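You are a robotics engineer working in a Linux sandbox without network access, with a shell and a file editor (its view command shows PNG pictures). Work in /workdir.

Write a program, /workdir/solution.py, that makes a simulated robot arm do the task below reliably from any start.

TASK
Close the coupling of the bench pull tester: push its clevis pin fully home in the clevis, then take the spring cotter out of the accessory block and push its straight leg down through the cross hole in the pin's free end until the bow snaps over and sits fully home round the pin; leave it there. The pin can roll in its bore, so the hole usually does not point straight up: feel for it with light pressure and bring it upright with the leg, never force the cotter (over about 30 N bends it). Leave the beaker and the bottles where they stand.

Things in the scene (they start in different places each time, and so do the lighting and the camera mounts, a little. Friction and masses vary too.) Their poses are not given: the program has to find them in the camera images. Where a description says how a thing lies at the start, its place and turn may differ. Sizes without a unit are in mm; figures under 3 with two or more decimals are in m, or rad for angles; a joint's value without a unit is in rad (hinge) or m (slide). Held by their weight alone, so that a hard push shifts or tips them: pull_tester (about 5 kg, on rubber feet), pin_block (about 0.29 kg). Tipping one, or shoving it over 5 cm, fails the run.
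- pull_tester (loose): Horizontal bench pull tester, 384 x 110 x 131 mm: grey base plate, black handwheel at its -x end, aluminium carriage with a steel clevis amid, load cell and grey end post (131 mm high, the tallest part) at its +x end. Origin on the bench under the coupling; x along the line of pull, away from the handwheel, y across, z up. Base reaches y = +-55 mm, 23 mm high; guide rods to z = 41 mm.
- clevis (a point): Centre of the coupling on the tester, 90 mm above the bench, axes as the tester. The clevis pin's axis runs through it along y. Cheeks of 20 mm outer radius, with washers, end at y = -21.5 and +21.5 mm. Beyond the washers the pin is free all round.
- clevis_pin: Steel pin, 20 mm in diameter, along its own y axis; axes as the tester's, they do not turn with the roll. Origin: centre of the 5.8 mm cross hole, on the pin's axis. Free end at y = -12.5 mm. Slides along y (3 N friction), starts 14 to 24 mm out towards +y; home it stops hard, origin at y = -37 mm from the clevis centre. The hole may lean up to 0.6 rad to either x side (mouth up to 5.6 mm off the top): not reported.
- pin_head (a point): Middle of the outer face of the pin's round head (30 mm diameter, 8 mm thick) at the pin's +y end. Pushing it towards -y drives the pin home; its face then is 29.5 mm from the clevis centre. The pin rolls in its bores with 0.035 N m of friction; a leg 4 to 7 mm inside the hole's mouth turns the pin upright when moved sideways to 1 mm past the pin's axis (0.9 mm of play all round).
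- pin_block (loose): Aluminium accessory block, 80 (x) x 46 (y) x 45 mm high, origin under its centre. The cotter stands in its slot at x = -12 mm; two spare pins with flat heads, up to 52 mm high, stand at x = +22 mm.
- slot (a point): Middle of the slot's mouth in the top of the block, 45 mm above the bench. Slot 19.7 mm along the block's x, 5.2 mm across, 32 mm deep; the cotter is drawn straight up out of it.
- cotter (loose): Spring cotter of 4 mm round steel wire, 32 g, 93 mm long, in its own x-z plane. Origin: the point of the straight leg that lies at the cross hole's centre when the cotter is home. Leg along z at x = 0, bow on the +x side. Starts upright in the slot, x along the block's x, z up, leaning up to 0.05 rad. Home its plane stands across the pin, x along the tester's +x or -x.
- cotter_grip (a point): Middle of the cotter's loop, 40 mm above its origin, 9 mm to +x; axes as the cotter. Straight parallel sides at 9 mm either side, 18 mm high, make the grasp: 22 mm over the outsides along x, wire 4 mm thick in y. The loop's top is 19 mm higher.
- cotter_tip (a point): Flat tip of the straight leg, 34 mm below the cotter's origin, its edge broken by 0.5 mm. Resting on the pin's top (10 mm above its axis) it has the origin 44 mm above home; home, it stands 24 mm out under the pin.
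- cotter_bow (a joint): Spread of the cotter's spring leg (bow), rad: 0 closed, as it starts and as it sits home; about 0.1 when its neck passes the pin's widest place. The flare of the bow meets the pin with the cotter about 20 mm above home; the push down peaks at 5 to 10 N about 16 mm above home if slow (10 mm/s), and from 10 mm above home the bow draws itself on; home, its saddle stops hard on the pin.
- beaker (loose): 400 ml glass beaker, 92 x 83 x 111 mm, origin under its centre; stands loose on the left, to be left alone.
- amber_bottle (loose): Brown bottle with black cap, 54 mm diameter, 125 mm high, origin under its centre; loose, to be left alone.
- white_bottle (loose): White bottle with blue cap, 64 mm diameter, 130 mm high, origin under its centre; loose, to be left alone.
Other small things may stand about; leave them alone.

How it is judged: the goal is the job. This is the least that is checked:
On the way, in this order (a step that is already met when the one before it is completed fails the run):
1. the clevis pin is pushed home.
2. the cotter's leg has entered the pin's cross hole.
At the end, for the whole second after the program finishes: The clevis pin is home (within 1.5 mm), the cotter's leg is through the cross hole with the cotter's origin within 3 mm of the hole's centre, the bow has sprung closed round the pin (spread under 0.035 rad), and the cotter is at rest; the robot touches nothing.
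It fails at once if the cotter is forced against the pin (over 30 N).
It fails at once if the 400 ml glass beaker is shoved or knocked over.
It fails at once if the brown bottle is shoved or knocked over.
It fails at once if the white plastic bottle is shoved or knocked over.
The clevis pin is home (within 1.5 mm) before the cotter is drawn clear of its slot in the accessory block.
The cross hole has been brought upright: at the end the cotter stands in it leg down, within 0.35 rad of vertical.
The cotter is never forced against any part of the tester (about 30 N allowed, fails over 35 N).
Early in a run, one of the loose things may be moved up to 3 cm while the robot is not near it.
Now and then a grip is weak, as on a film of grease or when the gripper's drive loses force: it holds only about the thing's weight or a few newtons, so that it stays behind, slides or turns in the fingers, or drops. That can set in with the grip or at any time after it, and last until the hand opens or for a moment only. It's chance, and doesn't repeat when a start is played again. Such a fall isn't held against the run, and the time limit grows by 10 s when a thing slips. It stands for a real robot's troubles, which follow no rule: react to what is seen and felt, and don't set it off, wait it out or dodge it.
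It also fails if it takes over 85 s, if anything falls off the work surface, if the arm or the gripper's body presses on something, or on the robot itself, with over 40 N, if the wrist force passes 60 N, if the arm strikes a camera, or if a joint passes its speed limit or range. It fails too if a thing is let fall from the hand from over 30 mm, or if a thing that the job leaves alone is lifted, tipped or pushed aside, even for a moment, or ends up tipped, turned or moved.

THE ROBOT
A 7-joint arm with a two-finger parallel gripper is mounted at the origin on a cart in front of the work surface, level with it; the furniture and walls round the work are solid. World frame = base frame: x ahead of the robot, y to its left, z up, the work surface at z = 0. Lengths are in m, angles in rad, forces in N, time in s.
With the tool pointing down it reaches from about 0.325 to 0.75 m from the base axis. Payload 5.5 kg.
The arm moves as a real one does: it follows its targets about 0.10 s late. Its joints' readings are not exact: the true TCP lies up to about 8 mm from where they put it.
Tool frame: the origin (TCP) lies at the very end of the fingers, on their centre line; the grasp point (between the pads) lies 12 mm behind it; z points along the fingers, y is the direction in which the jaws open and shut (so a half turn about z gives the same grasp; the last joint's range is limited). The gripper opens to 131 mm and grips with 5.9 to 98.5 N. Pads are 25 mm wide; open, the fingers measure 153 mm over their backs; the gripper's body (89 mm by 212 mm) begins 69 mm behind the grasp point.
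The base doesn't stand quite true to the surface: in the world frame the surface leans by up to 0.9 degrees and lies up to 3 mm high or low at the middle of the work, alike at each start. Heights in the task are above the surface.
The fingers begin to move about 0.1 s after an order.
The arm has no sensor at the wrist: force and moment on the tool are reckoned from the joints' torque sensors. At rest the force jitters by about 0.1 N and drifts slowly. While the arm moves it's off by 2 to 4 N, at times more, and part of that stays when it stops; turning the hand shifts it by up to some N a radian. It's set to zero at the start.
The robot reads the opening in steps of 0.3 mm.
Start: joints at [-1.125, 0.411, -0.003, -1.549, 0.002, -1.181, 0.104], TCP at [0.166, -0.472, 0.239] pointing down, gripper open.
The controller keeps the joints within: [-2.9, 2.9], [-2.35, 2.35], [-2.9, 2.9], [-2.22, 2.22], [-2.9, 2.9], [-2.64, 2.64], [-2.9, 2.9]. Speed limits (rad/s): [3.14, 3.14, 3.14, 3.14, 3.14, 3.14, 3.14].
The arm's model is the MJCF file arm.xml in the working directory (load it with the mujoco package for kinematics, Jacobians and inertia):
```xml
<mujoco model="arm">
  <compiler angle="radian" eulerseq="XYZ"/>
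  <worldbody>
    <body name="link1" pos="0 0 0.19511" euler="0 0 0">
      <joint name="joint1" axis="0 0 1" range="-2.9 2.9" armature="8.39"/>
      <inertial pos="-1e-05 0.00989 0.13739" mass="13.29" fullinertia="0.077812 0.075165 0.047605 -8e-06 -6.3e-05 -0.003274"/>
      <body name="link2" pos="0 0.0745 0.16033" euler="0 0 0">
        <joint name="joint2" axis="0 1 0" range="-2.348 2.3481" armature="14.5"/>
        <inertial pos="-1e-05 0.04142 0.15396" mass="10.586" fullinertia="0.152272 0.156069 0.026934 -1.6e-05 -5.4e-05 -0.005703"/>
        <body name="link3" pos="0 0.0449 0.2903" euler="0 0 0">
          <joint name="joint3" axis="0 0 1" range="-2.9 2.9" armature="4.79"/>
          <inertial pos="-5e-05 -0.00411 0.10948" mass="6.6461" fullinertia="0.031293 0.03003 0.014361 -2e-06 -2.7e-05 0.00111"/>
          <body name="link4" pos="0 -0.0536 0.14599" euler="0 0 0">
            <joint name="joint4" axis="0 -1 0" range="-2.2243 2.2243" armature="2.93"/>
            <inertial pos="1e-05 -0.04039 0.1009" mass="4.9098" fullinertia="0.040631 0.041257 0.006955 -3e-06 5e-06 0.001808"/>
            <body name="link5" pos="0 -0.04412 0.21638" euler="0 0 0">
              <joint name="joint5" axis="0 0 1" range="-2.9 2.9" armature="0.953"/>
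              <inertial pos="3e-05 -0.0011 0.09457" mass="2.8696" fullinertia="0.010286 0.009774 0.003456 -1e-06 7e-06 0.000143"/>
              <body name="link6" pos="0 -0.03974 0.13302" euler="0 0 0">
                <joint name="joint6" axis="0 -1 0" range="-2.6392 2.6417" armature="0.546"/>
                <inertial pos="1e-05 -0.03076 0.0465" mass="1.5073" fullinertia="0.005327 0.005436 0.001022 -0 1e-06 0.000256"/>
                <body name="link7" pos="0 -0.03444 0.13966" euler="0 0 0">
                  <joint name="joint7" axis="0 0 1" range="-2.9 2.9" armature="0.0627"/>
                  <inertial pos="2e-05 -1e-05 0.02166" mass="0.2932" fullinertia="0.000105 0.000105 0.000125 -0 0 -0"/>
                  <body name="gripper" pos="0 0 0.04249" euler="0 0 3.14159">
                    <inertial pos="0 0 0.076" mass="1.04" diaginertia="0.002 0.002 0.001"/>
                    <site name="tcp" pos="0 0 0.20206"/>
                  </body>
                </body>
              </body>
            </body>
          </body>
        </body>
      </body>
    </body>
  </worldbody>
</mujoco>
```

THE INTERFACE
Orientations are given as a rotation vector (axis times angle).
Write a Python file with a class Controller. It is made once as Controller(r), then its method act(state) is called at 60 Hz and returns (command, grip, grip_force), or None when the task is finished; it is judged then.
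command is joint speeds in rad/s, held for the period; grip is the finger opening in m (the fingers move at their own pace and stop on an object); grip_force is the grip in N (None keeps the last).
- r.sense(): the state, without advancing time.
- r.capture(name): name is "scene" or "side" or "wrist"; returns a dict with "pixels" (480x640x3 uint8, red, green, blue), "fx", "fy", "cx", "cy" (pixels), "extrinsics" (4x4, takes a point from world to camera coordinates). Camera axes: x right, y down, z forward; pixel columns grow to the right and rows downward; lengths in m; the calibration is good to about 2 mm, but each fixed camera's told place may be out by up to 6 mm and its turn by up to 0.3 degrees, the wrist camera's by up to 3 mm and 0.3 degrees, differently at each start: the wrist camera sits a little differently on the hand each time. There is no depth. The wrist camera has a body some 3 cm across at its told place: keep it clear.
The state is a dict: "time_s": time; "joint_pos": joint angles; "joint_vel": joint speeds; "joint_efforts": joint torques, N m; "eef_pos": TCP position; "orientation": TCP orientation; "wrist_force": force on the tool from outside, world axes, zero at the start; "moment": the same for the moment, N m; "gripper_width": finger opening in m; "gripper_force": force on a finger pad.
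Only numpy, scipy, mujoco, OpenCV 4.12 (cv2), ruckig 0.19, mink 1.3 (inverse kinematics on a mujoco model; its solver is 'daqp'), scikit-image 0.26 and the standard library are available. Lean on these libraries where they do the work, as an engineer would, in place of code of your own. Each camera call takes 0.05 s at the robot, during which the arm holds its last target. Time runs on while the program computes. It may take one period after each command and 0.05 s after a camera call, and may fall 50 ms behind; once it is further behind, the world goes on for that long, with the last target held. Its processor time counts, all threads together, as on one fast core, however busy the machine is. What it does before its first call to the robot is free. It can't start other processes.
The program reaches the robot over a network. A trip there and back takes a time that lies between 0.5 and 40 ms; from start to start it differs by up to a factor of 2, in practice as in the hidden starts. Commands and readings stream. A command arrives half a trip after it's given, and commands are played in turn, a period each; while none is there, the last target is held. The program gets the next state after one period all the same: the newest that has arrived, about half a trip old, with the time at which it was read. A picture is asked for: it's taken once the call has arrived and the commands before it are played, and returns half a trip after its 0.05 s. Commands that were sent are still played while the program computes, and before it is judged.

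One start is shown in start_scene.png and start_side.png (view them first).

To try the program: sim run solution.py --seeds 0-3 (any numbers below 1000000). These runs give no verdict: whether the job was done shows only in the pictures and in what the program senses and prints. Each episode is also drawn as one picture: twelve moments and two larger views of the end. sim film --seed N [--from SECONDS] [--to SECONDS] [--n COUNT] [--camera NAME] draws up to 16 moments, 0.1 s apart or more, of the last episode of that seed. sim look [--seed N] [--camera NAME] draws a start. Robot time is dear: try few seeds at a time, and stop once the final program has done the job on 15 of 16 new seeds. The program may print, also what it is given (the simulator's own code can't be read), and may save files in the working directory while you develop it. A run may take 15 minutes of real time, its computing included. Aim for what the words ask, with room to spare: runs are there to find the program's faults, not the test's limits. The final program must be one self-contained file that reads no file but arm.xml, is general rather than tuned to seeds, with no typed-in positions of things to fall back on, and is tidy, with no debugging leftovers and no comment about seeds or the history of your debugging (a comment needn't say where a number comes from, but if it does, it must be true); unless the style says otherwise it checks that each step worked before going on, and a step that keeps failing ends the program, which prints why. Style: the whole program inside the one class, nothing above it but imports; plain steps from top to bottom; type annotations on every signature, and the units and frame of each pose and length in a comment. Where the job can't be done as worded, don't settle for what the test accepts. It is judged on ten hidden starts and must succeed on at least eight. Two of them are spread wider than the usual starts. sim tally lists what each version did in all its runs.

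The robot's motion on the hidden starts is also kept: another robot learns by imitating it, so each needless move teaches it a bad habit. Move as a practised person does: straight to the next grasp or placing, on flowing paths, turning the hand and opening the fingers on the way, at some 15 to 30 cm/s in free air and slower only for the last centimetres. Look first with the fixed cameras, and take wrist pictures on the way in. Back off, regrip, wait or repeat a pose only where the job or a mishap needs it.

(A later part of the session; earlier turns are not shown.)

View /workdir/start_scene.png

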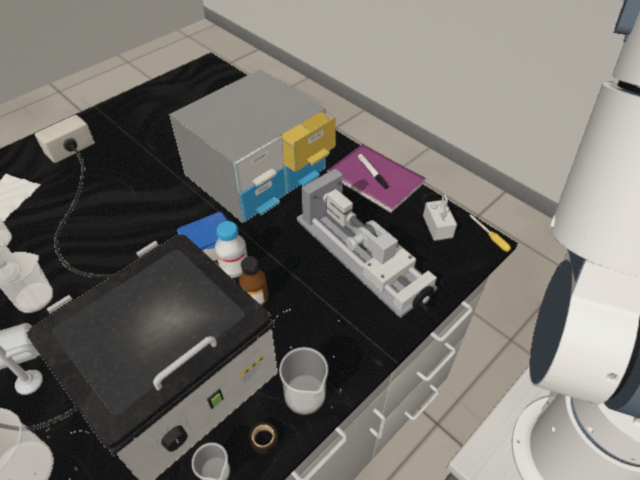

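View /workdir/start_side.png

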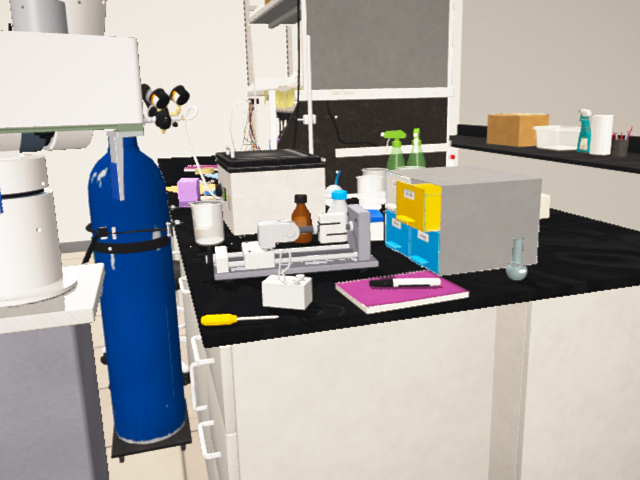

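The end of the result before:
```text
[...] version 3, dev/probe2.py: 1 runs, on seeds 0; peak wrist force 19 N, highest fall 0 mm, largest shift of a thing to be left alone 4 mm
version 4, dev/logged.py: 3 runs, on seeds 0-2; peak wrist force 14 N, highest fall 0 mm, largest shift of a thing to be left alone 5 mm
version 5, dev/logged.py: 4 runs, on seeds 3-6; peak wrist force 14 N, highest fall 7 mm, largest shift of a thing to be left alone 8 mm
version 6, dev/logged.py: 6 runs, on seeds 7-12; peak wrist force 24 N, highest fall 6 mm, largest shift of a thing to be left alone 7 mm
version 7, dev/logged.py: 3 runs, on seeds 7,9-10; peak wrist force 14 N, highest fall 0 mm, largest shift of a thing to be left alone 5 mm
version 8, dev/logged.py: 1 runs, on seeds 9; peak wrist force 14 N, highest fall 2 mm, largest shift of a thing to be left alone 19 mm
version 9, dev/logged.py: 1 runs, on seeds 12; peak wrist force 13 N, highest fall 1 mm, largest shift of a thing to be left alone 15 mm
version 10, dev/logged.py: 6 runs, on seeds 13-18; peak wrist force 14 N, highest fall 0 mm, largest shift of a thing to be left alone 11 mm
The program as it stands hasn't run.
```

```bash
cd /workdir; sed -n 244,280p solution.py; grep -E "peaks|^seed|Seed" dev/all.txt | cut -c1-400; sim --help
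```

```bash
cd /workdir; cat dev/last.txt | cut -c1-220 | head -150; cat dev/show.py
```

```text
        for attempt in range(len(near)):
            self.watching = True
            for _ in range(3):  # look from above the mouth, and again if the tester has been moved
                hover = self.carry(self.mouth(), 0.0015, 0.026)
                yield from self.move(hover, 0.28)
                view = self.look()
                self.find_tester(view)
                self.find_hole(view, 0.0006)
                if self.has_moved(view):
                    raise self.Slip
                if np.linalg.norm((self.carry(self.mouth(), 0.0015, 0.026) - hover)[:3, 3]) < 0.007:
                    break
            dx, dy = (across if self.lean is None else near)[attempt]
            x, y = np.clip(self.mouth() + dx / 1000, -0.0065, 0.0065), dy / 1000
            self.precise = True
            touched = ((yield from self.move(self.carry(x, y, 0.019), 0.025, onward=0.015, guard=8.0))
                       or (yield from self.move(self.carry(x, y, 0.0125), 0.015, onward=0.006, guard=6.0))
                       or (yield from self.move(self.carry(x, y, 0.006), 0.006, guard=3.5)))
            if not touched or self.tip()[2] < 0.0075:  # the tip is below the pin's top, inside the mouth
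                self.watching = False
                past = -np.clip(x, -0.0015, 0.0015)  # beyond the pin's axis, to take up the play
                jammed = ((yield from self.move(self.carry(past, y, 0.004), 0.012, guard=12.0))
                          or (yield from self.move(self.carry(0.0, y, 0.001), 0.012, onward=0.012, guard=9.0))
                          or (yield from self.move(self.carry(0.0, y, -0.011), 0.020, onward=0.008, guard=9.0)))
                self.precise = False
                view = self.look()
                self.slipped = self.slipped or self.has_moved(view, entered=True)
                if self.slipped and self.find_standing(view, np.arange(0.016, 0.031, 0.002), 0.6)[1] < 5.5:
                    raise self.Slip
                if self.slipped or not jammed:
                    return
            self.precise = False
            yield from self.move(self.shifted((0.0, 0.0, 0.018 - self.tip()[2])), 0.06, blend=0.004)
        self.misses += 1
        if self.misses > 1:
            raise self.Failure("the leg does not find the cross hole")
        raise self.Slip  # the cotter may have shifted unseen
seed 0: ran (22.37 s, 0.17 s of it while the program computed)
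  peaks (forces smoothed over 0.04 s; joint_speed as a share of its limit): {'wrist_N': 13.3, 'joint_speed': 0.49}
seed 1: ran (18.41 s, 0.15 s of it while the program computed)
  peaks (forces smoothed over 0.04 s; joint_speed as a share of its limit): {'wrist_N': 14.07, 'joint_speed': 0.23}
seed 2: ran (19.54 s, 0.16 s of it while the program computed)
  peaks (forces smoothed over 0.04 s; joint_speed as a share of its limit): {'wrist_N': 12.22, 'joint_speed': 0.3}
seed 0 drawn, picture: /workdir/pics/film_21_0.png
seed 1 drawn, picture: /workdir/pics/film_21_1.png
seed 2 drawn, picture: /workdir/pics/film_21_2.png
seed 3: ran (26.37 s, 0.33 s of it while the program computed)
  peaks (forces smoothed over 0.04 s; joint_speed as a share of its limit): {'wrist_N': 13.72, 'joint_speed': 0.56}
seed 4: ran (18.06 s, 0.46 s of it while the program computed)
  peaks (forces smoothed over 0.04 s; joint_speed as a share of its limit): {'wrist_N': 13.22, 'joint_speed': 0.29}
seed 5: ran (19.4 s, 0.57 s of it while the program computed)
  peaks (forces smoothed over 0.04 s; joint_speed as a share of its limit): {'wrist_N': 12.97, 'joint_speed': 0.41}
seed 6: ran (19.67 s, 0.47 s of it while the program computed)
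  peaks (forces smoothed over 0.04 s; joint_speed as a share of its limit): {'wrist_N': 11.61, 'joint_speed': 0.24}
seed 3 drawn, picture: /workdir/pics/film_25_3.png
seed 4 drawn, picture: /workdir/pics/film_25_4.png
seed 5 drawn, picture: /workdir/pics/film_25_5.png
seed 6 drawn, picture: /workdir/pics/film_25_6.png
seed 7: ran (26.38 s, 0.48 s of it while the program computed)
  peaks (forces smoothed over 0.04 s; joint_speed as a share of its limit): {'wrist_N': 24.39, 'joint_speed': 0.24}
seed 8: ran (18.17 s, 0.41 s of it while the program computed)
  peaks (forces smoothed over 0.04 s; joint_speed as a share of its limit): {'wrist_N': 12.67, 'joint_speed': 0.2}
seed 9: ran (17.43 s, 0.41 s of it while the program computed)
  peaks (forces smoothed over 0.04 s; joint_speed as a share of its limit): {'wrist_N': 15.78, 'joint_speed': 0.35}
seed 10: ran (26.34 s, 0.57 s of it while the program computed)
  peaks (forces smoothed over 0.04 s; joint_speed as a share of its limit): {'wrist_N': 24.44, 'joint_speed': 0.52}
seed 11: ran (21.35 s, 0.42 s of it while the program computed)
  peaks (forces smoothed over 0.04 s; joint_speed as a share of its limit): {'wrist_N': 19.46, 'joint_speed': 0.26}
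seed 12: ran (18.23 s, 0.4 s of it while the program computed)
  peaks (forces smoothed over 0.04 s; joint_speed as a share of its limit): {'wrist_N': 12.85, 'joint_speed': 0.57}
seed 7 drawn, picture: /workdir/pics/film_31_7.png
seed 8 drawn, picture: /workdir/pics/film_31_8.png
seed 9 drawn, picture: /workdir/pics/film_31_9.png
seed 10 drawn, picture: /workdir/pics/film_31_10.png
seed 11 drawn, picture: /workdir/pics/film_31_11.png
seed 12 drawn, picture: /workdir/pics/film_31_12.png
seed 7: ran (23.59 s, 0.47 s of it while the program computed)
  peaks (forces smoothed over 0.04 s; joint_speed as a share of its limit): {'wrist_N': 12.82, 'joint_speed': 0.24}
seed 9: ran (6.18 s, 0.14 s of it while the program computed)
  peaks (forces smoothed over 0.04 s; joint_speed as a share of its limit): {'wrist_N': 14.26, 'joint_speed': 0.2}
seed 10: ran (19.46 s, 0.47 s of it while the program computed)
  peaks (forces smoothed over 0.04 s; joint_speed as a share of its limit): {'wrist_N': 12.04, 'joint_speed': 0.52}
seed 7 drawn, picture: /workdir/pics/film_34_7.png
seed 9 drawn, picture: /workdir/pics/film_34_9.png
seed 10 drawn, picture: /workdir/pics/film_34_10.png
seed 9: ran (39.31 s, 1.94 s of it while the program computed)
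  peaks (forces smoothed over 0.04 s; joint_speed as a share of its limit): {'wrist_N': 14.36, 'joint_speed': 0.41}
seed 9 drawn, picture: /workdir/pics/film_35_9.png
seed 12: ran (33.47 s, 1.88 s of it while the program computed)
  peaks (forces smoothed over 0.04 s; joint_speed as a share of its limit): {'wrist_N': 13.0, 'joint_speed': 0.56}
seed 12 drawn, picture: /workdir/pics/film_36_12.png
seed 13: ran (29.31 s, 0.97 s of it while the program computed)
  peaks (forces smoothed over 0.04 s; joint_speed as a share of its limit): {'wrist_N': 12.44, 'joint_speed': 0.43}
seed 14: ran (18.95 s, 0.54 s of it while the program computed)
  peaks (forces smoothed over 0.04 s; joint_speed as a share of its limit): {'wrist_N': 12.75, 'joint_speed': 0.37}
seed 15: ran (21.38 s, 0.76 s of it while the program computed)
  peaks (forces smoothed over 0.04 s; joint_speed as a share of its limit): {'wrist_N': 12.14, 'joint_speed': 0.43}
seed 16: ran (19.81 s, 0.51 s of it while the program computed)
  peaks (forces smoothed over 0.04 s; joint_speed as a share of its limit): {'wrist_N': 13.76, 'joint_speed': 0.36}
seed 17: ran (19.32 s, 0.48 s of it while the program computed)
  peaks (forces smoothed over 0.04 s; joint_speed as a share of its limit): {'wrist_N': 13.99, 'joint_speed': 0.23}
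seed 18: ran (20.17 s, 0.42 s of it while the program computed)
  peaks (forces smoothed over 0.04 s; joint_speed as a share of its limit): {'wrist_N': 12.2, 'joint_speed': 0.25}
seed 13 drawn, picture: /workdir/pics/film_42_13.png
seed 14 drawn, picture: /workdir/pics/film_42_14.png
seed 15 drawn, picture: /workdir/pics/film_42_15.png
seed 16 drawn, picture: /workdir/pics/film_42_16.png
seed 17 drawn, picture: /workdir/pics/film_42_17.png
seed 18 drawn, picture: /workdir/pics/film_42_18.png
usage: sim [-h] {run,look,film,tally} ...

positional arguments:
  {run,look,film,tally}

options:
  -h, --help            show this help message and exit
```

```text
seed 13: ran (29.31 s, 0.97 s of it while the program computed)
  peaks (forces smoothed over 0.04 s; joint_speed as a share of its limit): {'wrist_N': 12.44, 'joint_speed': 0.43}
  printed:
    2.78 tester 0.92 [ -4.02 -17.95   0.02   0.33   0.49  -0.65]
    4.89 guard push_pin 7.0
    4.89 tester 0.89 [ 0.42  0.26 -0.54  0.4   0.5   0.1 ]
    4.89 hole lean 0.528 out -0.30 m 0.59 tcp [-0.84 42.28 90.29]
    6.77 block 1.00 [ 5.98  1.35 -0.57  0.16 -0.03 -2.38]
    7.56 block 0.97 [-0.08  0.35 -0.37  0.14 -0.02 -0.18]
    7.56 grip
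    8.88 cotter 0.97 [ -8.82   4.3  -62.25   1.48  -2.54  -0.38]
    8.88 held  [16.04 16.04 10.07]
    10.03 SLIP 26.116044988157228 0.021024
    11.28 block 0.88 [-4.72  2.29  0.32  0.07 -0.03 -0.34]
    11.28 relocated 0.97 [-11.18   4.2  -62.31   1.55   0.58   0.14]
    12.48 block 0.94 [ 0.05  0.07 -0.19  0.05 -0.05  0.01]
    12.48 held  [14.93 14.93  8.93]
    16.76 block 0.93 [-0.49  0.06  0.07  0.04 -0.04 -0.33]
    17.53 block 0.93 [-0.14  0.1  -0.22  0.05 -0.    0.11]
    17.53 grip
    18.86 cotter 0.99 [ -7.9    4.15 -62.68  -0.77  -3.8    0.3 ]
    18.86 held  [16.9  16.9  10.23]
    20.04 tester 0.93 [ 0.94  0.98 -1.13 -0.08  0.01  0.07]
    20.04 hole lean 0.496 out -0.10 m 0.57 tcp [ 13.33 -41.14 179.99]
    20.04 held  [11.28 11.28  6.56]
    23.68 held  [9.21 9.21 4.49]
    26.94 guard seat_cotter 8.0
    27.73 tester 0.94 [ 0.01 -0.03 -0.02 -0.05 -0.05 -0.03]
    27.73 standing 8.53 [-0.   -0.5   0.04 -7.49 13.99 -0.52]
    27.73 standing 5.88 [ 2.17 -0.29 15.86  5.   10.5   0.26]
    LOG /workdir/data/run_16012379.pkl
seed 14: ran (18.95 s, 0.54 s of it while the program computed)
  peaks (forces smoothed over 0.04 s; joint_speed as a share of its limit): {'wrist_N': 12.75, 'joint_speed': 0.37}
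  printed:
    3.06 tester 0.87 [16.98 -4.8   0.45  0.51  0.15 -0.58]
    5.27 guard push_pin 7.0
    5.27 tester 0.84 [ 0.04  0.51 -0.33  0.48  0.27 -0.02]
    5.27 hole lean 0.080 out -0.30 m 1.00 tcp [-0.45 40.97 89.98]
    6.99 block 1.00 [-0.01  0.93 -1.17  0.18 -0.05  0.62]
    7.78 block 0.96 [-0.41  0.01 -0.22  0.21 -0.05 -0.02]
    7.78 grip
    9.11 cotter 0.98 [ -7.66   3.85 -62.17   0.95  -2.84   0.25]
    9.11 held  [16.22 16.21 10.73]
    10.12 tester 0.86 [ 1.45  1.1  -1.32  0.07 -0.04  0.17]
    10.12 hole lean 0.064 out -0.30 m 0.99 tcp [  8.6  -38.42 180.67]
    10.12 held  [ 9.96 10.04  7.22]
    13.39 held  [10.17  9.68  6.14]
    16.62 guard seat_cotter 8.0
    17.40 tester 0.90 [-0.06  0.13 -0.1   0.12 -0.04 -0.07]
    17.40 standing 7.34 [ 0.   -0.5   0.02 -4.99 14.   -0.35]
    17.40 standing 5.78 [ 2.17 -0.79 15.84  5.   10.5   0.26]
    LOG /workdir/data/run_15993866.pkl
seed 15: ran (21.38 s, 0.76 s of it while the program computed)
  peaks (forces smoothed over 0.04 s; joint_speed as a share of its limit): {'wrist_N': 12.14, 'joint_speed': 0.43}
  printed:
    3.24 tester 0.85 [ 2.68 11.29  1.65  0.92  0.87 -0.23]
    5.42 guard push_pin 7.0
    5.42 tester 0.78 [-0.25 -0.92  0.22  0.4   0.21  0.06]
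    5.42 hole lean -0.368 out -0.30 m 1.00 tcp [ 0.12 42.6  89.75]
    7.92 block 0.88 [10.7  -3.99  2.16  0.08 -0.11  2.15]
    8.70 block 0.96 [ 0.51 -0.12 -2.57  0.21 -0.11 -0.21]
    8.70 grip
    10.01 cotter 0.94 [ -6.88   3.36 -63.84   1.56   0.69  -0.25]
    10.01 held  [15.73 15.73  9.44]
    11.75 tester 0.80 [16.74 22.33 -0.45  0.17 -0.02 -0.12]
    11.75 hole lean -0.400 out -0.30 m 0.96 tcp [-15.82 -59.41 181.39]
    11.75 held  [11.09 11.09  6.22]
    12.36 tester 0.80 [-0.01  0.33  0.13  0.42 -0.18  0.27]
    12.36 hole lean -0.368 out -0.50 m 0.89 tcp [  2.69 -40.05 178.79]
    12.36 held  [10.88 10.88  7.21]
    15.96 held  [10.51 10.21  6.88]
    19.03 guard seat_cotter 8.0
    19.82 tester 0.81 [-0.19 -0.44  0.64  0.02 -0.13 -0.09]
    19.82 standing 8.49 [ 0.5  -0.   -0.05 -7.49 10.5  -0.39]
    19.82 standing 5.63 [ 1.18 -0.9  15.95  2.5  10.5   0.13]
    LOG /workdir/data/run_16006045.pkl
seed 16: ran (19.81 s, 0.51 s of it while the program computed)
  peaks (forces smoothed over 0.04 s; joint_speed as a share of its limit): {'wrist_N': 13.76, 'joint_speed': 0.36}
  printed:
    3.11 tester 0.91 [ -7.39 -13.05   2.84   0.64   0.41  -0.5 ]
    5.28 guard push_pin 7.0
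    5.28 tester 0.86 [ 0.5   0.06 -0.25  0.53  0.33  0.02]
    5.28 hole lean -0.464 out -0.30 m 0.99 tcp [-0.9  40.69 89.88]
    7.26 block 1.00 [ 0.71 -2.89  0.36  0.23  0.01  0.39]
    8.03 block 0.97 [-0.1  -0.1  -0.17  0.17  0.01 -0.06]
    8.03 grip
    9.36 cotter 0.96 [ -7.07   4.51 -63.46   1.31  -2.19   0.12]
    9.36 held  [14.44 14.44  8.8 ]
    10.71 tester 0.94 [ 1.    1.77 -1.26  0.26  0.06  0.13]
    10.71 hole lean -0.496 out -0.30 m 0.79 tcp [  2.03 -40.05 180.13]
    10.71 held  [11.37 11.37  6.85]
    14.36 held  [10.73 10.7   6.42]
    17.48 guard seat_cotter 8.0
    18.26 tester 0.93 [ 0.01  0.01 -0.03  0.04 -0.03 -0.06]
    18.26 standing 7.57 [-0.5   0.    0.07 -2.5  14.   -0.17]
    18.26 standing 5.62 [ 1.68 -1.29 15.87  5.   10.5   0.26]
    LOG /workdir/data/run_15994104.pkl
seed 17: ran (19.32 s, 0.48 s of it while the program computed)
  peaks (forces smoothed over 0.04 s; joint_speed as a share of its limit): {'wrist_N': 13.99, 'joint_speed': 0.23}
  printed:
    2.81 tester 0.85 [-6.16  3.45  0.57  0.67  0.63 -1.29]
    4.84 guard push_pin 7.0
    4.84 tester 0.88 [ 0.28 -0.15  0.12  0.35  0.37  0.04]
    4.84 hole lean -0.080 out -0.30 m 1.00 tcp [-0.85 44.02 90.03]
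    6.73 block 1.00 [-1.13 -0.23  0.42  0.1   0.11 -3.42]
    7.51 block 0.97 [ 0.02 -0.24 -0.44  0.09  0.14 -0.1 ]
    7.51 grip
    8.84 cotter 0.97 [ -7.4    4.47 -62.05   1.46  -1.78  -0.6 ]
    8.84 held  [16.26 16.24 10.36]
    9.99 tester 0.94 [  3.08 -15.49  -0.48  -0.05  -0.06   0.11]
    9.99 hole lean -0.128 out -0.10 m 1.00 tcp [  4.53 -22.53 180.26]
    9.99 held  [14.23 14.23  7.99]
    10.54 tester 0.87 [ 0.26  0.01  0.03 -0.1   0.03 -0.  ]
    10.54 hole lean -0.112 out -0.30 m 1.00 tcp [  6.35 -40.09 177.66]
    10.54 held  [11.11 11.11  7.51]
    13.81 held  [11.03 11.03  6.36]
    17.00 guard seat_cotter 8.0
    17.78 tester 0.91 [ 0.02 -0.02 -0.   -0.01 -0.08 -0.  ]
    17.78 standing 9.53 [-0.5   0.01  0.07 -9.98 13.99 -0.7 ]
    17.78 standing 6.72 [ 1.39 -0.45 17.95  2.5  10.5   0.13]
    LOG /workdir/data/run_16025327.pkl
seed 18: ran (20.17 s, 0.42 s of it while the program computed)
  peaks (forces smoothed over 0.04 s; joint_speed as a share of its limit): {'wrist_N': 12.2, 'joint_speed': 0.25}
  printed:
    3.17 tester 0.88 [-6.11 40.84  3.09  0.75  0.97 -0.3 ]
    5.67 guard push_pin 7.0
    5.67 tester 0.82 [-0.27 -0.57 -0.01  0.2   0.04 -0.03]
    5.67 hole lean 0.096 out -0.30 m 0.97 tcp [ 0.29 40.6  90.05]
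    7.78 block 1.00 [ 3.11  6.17  1.07  0.07  0.12 -2.07]
    8.56 block 0.97 [ 0.02  0.2  -0.61  0.12  0.11 -0.04]
    8.56 grip
    9.88 cotter 0.97 [ -7.     5.3  -63.19   1.14  -3.46   0.11]
    9.88 held  [16.46 16.4  10.61]
    11.27 tester 0.92 [ 1.35  1.56 -1.45 -0.23 -0.01  0.17]
    11.27 hole lean 0.064 out -0.30 m 0.98 tcp [  7.4  -41.41 179.2 ]
    11.27 held  [11.52 11.52  7.58]
    14.53 held  [9.56 9.56 5.6 ]
    17.83 guard seat_cotter 8.0
    18.62 tester 0.92 [-0.03 -0.2   0.28  0.01 -0.08 -0.03]
    18.62 standing 9.36 [ 0.   -0.   -0.   -7.49 13.99 -0.52]
    18.62 standing 6.56 [ 1.74 -0.1  15.92 -2.5  14.   -0.17]
    LOG /workdir/data/run_16027969.pkl
seed 13 drawn, picture: /workdir/pics/film_42_13.png
seed 14 drawn, picture: /workdir/pics/film_42_14.png
seed 15 drawn, picture: /workdir/pics/film_42_15.png
seed 16 drawn, picture: /workdir/pics/film_42_16.png
seed 17 drawn, picture: /workdir/pics/film_42_17.png
seed 18 drawn, picture: /workdir/pics/film_42_18.png
6 run
from off import *
import re
def logs(fn='dev/last.txt'):
    o={}
    for l in open(fn):
        if m:=re.match(r'seed (\d+):',l): k=int(m[1])
        if 'LOG' in l: o[k]=l.split()[-1]
    return o
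def load(k): return pickle.load(open(logs('dev/all.txt')[k],'rb'))
def tile(C,v,crop=(270,215,130,130),f=3):
    v=dict(v,free=np.ones((480,640),np.float32));im=cv2.resize(v['pixels'],None,fx=f,fy=f,interpolation=cv2.INTER_CUBIC)
    x,y,w,h=crop
    for n,T,m in v['fits']:
        if n=='cotter': draw(C,v,C.cotter_shape,T,f,(255,0,0),im)
        if n=='hole':
            a=np.linspace(0,6.28,12);t=m[0]+np.arcsin(.29*np.cos(a));uv=C.project(v,C.apply(T,C.HOLE+np.c_[.01*np.sin(t),m[1]+.0029*np.sin(a),.01*np.cos(t)]))
            for p in uv: cv2.circle(im,tuple(((p+.5)*f).astype(int)),0,(0,0,255),-1)
            if v['where']=='push_pin': x,y=(uv.mean(0)-[w/2,h/2]).astype(int)
    im=im[y*f:(y+h)*f,x*f:(x+w)*f].copy();cv2.putText(im,'%.1f %s'%(v['t'],v['where']),(3,14),0,.5,(255,255,0));return im
def trace(d,where,n=4):
    for l in [l for l in d['L'] if l['where'] in where][::n]:
        Ti=np.linalg.inv(l['tester']);C=Controller
        tip=lambda T:((Ti@T@l['held'])@np.r_[C.TIP,1])[:3]-l.get('hole',C.HOLE)
        print('%.2f'%l['time_s'],l['nm'],'cmd',(tip(l['target'])*1000).round(1),'meas',(tip(C.pose(l['eef_pos'],l['orientation']))*1000).round(1),'trim',(l['trim']*1000).round(1),'F',(Ti[:3,:3]@l['wrist_force']).round(1),'%.1f %.0f'%(l['gripper_width']*1000,l['gripper_force']))
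if __name__=='__main__':
    C=Controller(None);rows=[]
    for k in ([int(a) for a in sys.argv[1:]] or logs()):
        V=[v for v in load(k)['V'] if 'tool' in v and any(f[0] in('hole','cotter') for f in v['fits'])]
        t=[tile(C,v) for v in V];rows+=t+[t[0]*0]*(-len(t)%6)
    save('a.png',grid(rows,6))
```

```bash
cd /workdir; sim film --help; sim film --seed 13 --n 2 --from 0 --to 29.2 --camera scene; sim film --seed 9 --n 4 --from 0 --to 39 --camera scene; grep -n "ran (" dev/*.txt | head -3; ls dev; cat dev/probe2.py | head -80
```

```text
usage: sim film [-h] [--seed SEED] [--from START] [--to STOP] [--n N]
                [--camera CAMERA]

options:
  -h, --help       show this help message and exit
  --seed SEED
  --from START
  --to STOP
  --n N
  --camera CAMERA
picture: /workdir/pics/part_1_13.png
picture: /workdir/pics/part_2_9.png
dev/all.txt:1:seed 0: ran (22.37 s, 0.17 s of it while the program computed)
dev/all.txt:22:seed 1: ran (18.41 s, 0.15 s of it while the program computed)
dev/all.txt:40:seed 2: ran (19.54 s, 0.16 s of it while the program computed)
G.json
G2.json
a.py
all.txt
ba.py
base.txt
brief.py
c.py
cba.py
go.sh
held_test.py
ident.py
last.txt
logged.py
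off.py
probe0.py
probe1.py
probe2.py
refind_test.py
show.py
survey_test.py
t2.txt
t3.txt
t_seat.txt
t_twist.txt
vis.py
wrap.txt
import numpy as np, pickle, time, mujoco, mink, ruckig, cv2
from scipy.spatial.transform import Rotation as Rot
class Base:
    DT=1/60
    def __init__(s,r):
        s.r=r
        s.model=mujoco.MjModel.from_xml_path('arm.xml')
        s.cfg=mink.Configuration(s.model)
        s.task=mink.FrameTask('tcp','site',position_cost=1.0,orientation_cost=0.5)
        s.post=mink.PostureTask(s.model,cost=[0,0,0.003,0,0,0,0])
        s.post.set_target(np.zeros(7))
        s.otg=ruckig.Ruckig(6,s.DT); s.inp=ruckig.InputParameter(6); s.out=ruckig.OutputParameter(6)
        s.grip=0.131; s.force=40; s.gen=None; s.log=[]; s.pics=[]; s.tag=''
    DOWN=np.array([[0,-1,0],[-1,0,0],[0,0,-1.]])
    def rot(s,*e):
        return Rot.from_euler('ZXY',e).as_matrix()@s.DOWN
    def act(s,st):
        s.st=st
        if s.gen is None:
            s.cfg.update(np.array(st['joint_pos']))
            T=s.cfg.get_transform_frame_to_world('tcp','site').as_matrix()
            s.pose=np.r_[T[:3,3],Rot.from_matrix(T[:3,:3]@s.DOWN.T).as_euler('ZXY')]
            s.inp.current_position=s.pose; s.gen=s.run()
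        try: next(s.gen)
        except StopIteration:
            pickle.dump(dict(log=s.log,pics=s.pics),open(f'/workdir/data/{s.name}.pkl','wb')); return None
        s.task.set_target(mink.SE3.from_rotation_and_translation(mink.SO3.from_matrix(s.rot(*s.pose[3:])),s.pose[:3]))
        v=mink.solve_ik(s.cfg,[s.task,s.post],s.DT,'daqp',1e-8)
        v/=max(1,np.abs(v).max()/2)
        s.cfg.integrate_inplace(v,s.DT)
        s.log.append(dict(st,cmd=s.pose.copy(),q=s.cfg.q.copy(),tag=s.tag))
        return v,s.grip,s.force
    def move(s,p,v=0.25):
        s.inp.target_position=np.r_[p,np.zeros(6-len(p))]; s.inp.max_velocity=[v,v,v,1.2,1.2,1.2]; s.inp.max_acceleration=[.8,.8,.8,4,4,4]; s.inp.max_jerk=[5,5,5,25,25,25]
        while True:
            res=s.otg.update(s.inp,s.out); s.out.pass_to_input(s.inp); s.pose=np.array(s.out.new_position); yield
            if res!=ruckig.Result.Working: break
    def wait(s,t):
        for _ in range(int(t*60)): yield
    def snap(s,tag,names=('wrist',)):
        for n in names: s.pics.append(dict(s.r.capture(n),name=n,tag=tag,st=s.r.sense(),cmd=s.pose.copy()))
    def goto(s,p,v=.25):
        p=np.array(p,float)
        yield from s.move(np.r_[p[:3]-s.off,p[3:]],v); yield from s.wait(.4)
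        s.off=s.st['eef_pos']-s.pose[:3]
    off=np.array([.0045,-.001,.006])
    def touch(s,d,dist,v,F):
        d=np.array(d,float);n=0;f0=None;H=[]
        while n*v*s.DT<dist:
            s.pose=s.pose+np.r_[d*v*s.DT,0,0,0];n+=1;yield
            H.append(-s.st['wrist_force']@d)
            if n==20:f0=np.mean(H[-6:])
            if f0 is not None and np.mean(H[-2:])-f0>F:break
        s.inp.current_position=s.pose
class Controller(Base):
    name='survey1'
    def run(s):
        s.tag='hold';yield from s.wait(1);s.tag=''
        O=np.array([0.5136,-0.0142,-0.0011]);yaw=-0.2434;R=Rot.from_euler('z',yaw).as_matrix()
        T=lambda x,y,z:[*(O+R@[x,y,z]),yaw]
        s.grip=0
        yield from s.goto(T(0,.075,.17));s.snap('t')
        yield from s.goto(T(0,.075,.083));s.snap('t')
        s.tag='push';yield from s.touch(-R[:,1],.045,.02,10);yield from s.wait(.3);s.tag='';s.snap('home')
        yield from s.goto(T(0,.055,.083));s.snap('t')
        yield from s.goto(T(0,.055,.13));s.snap('t')
        yield from s.goto(T(0,-.0,.15));s.snap('t')
        B=np.array([.5654,-.143,-.001]);by=.545;RB=Rot.from_euler('z',by).as_matrix()
        K=lambda x,y,z:[*(B+RB@[x,y,z]),by]
        s.grip=.045
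        yield from s.goto(K(-.012,0,.15));s.snap('b',('wrist','side','scene'))
        yield from s.goto(K(-.012,0,.115));s.snap('b')
        yield from s.goto(K(-.011,0,.076),.1);s.snap('b')
        s.grip=0;s.force=50;s.tag='grip';yield from s.wait(.8);s.snap('g')
        s.tag='lift';yield from s.goto(K(-.011,0,.2),.1);s.snap('l',('wrist','side','scene'));s.tag=''
        yield from s.goto(T(.009,-.037,.19));s.snap('h',('wrist','side','scene'))
        yield from s.goto(T(.009,-.037,.167),.05);s.snap('h')
        s.tag='down';yield from s.touch([0,0,-1],.02,.005,4);yield from s.wait(.5);s.snap('touch')
```

View /workdir/pics/part_1_13.png

View /workdir/pics/part_2_9.png

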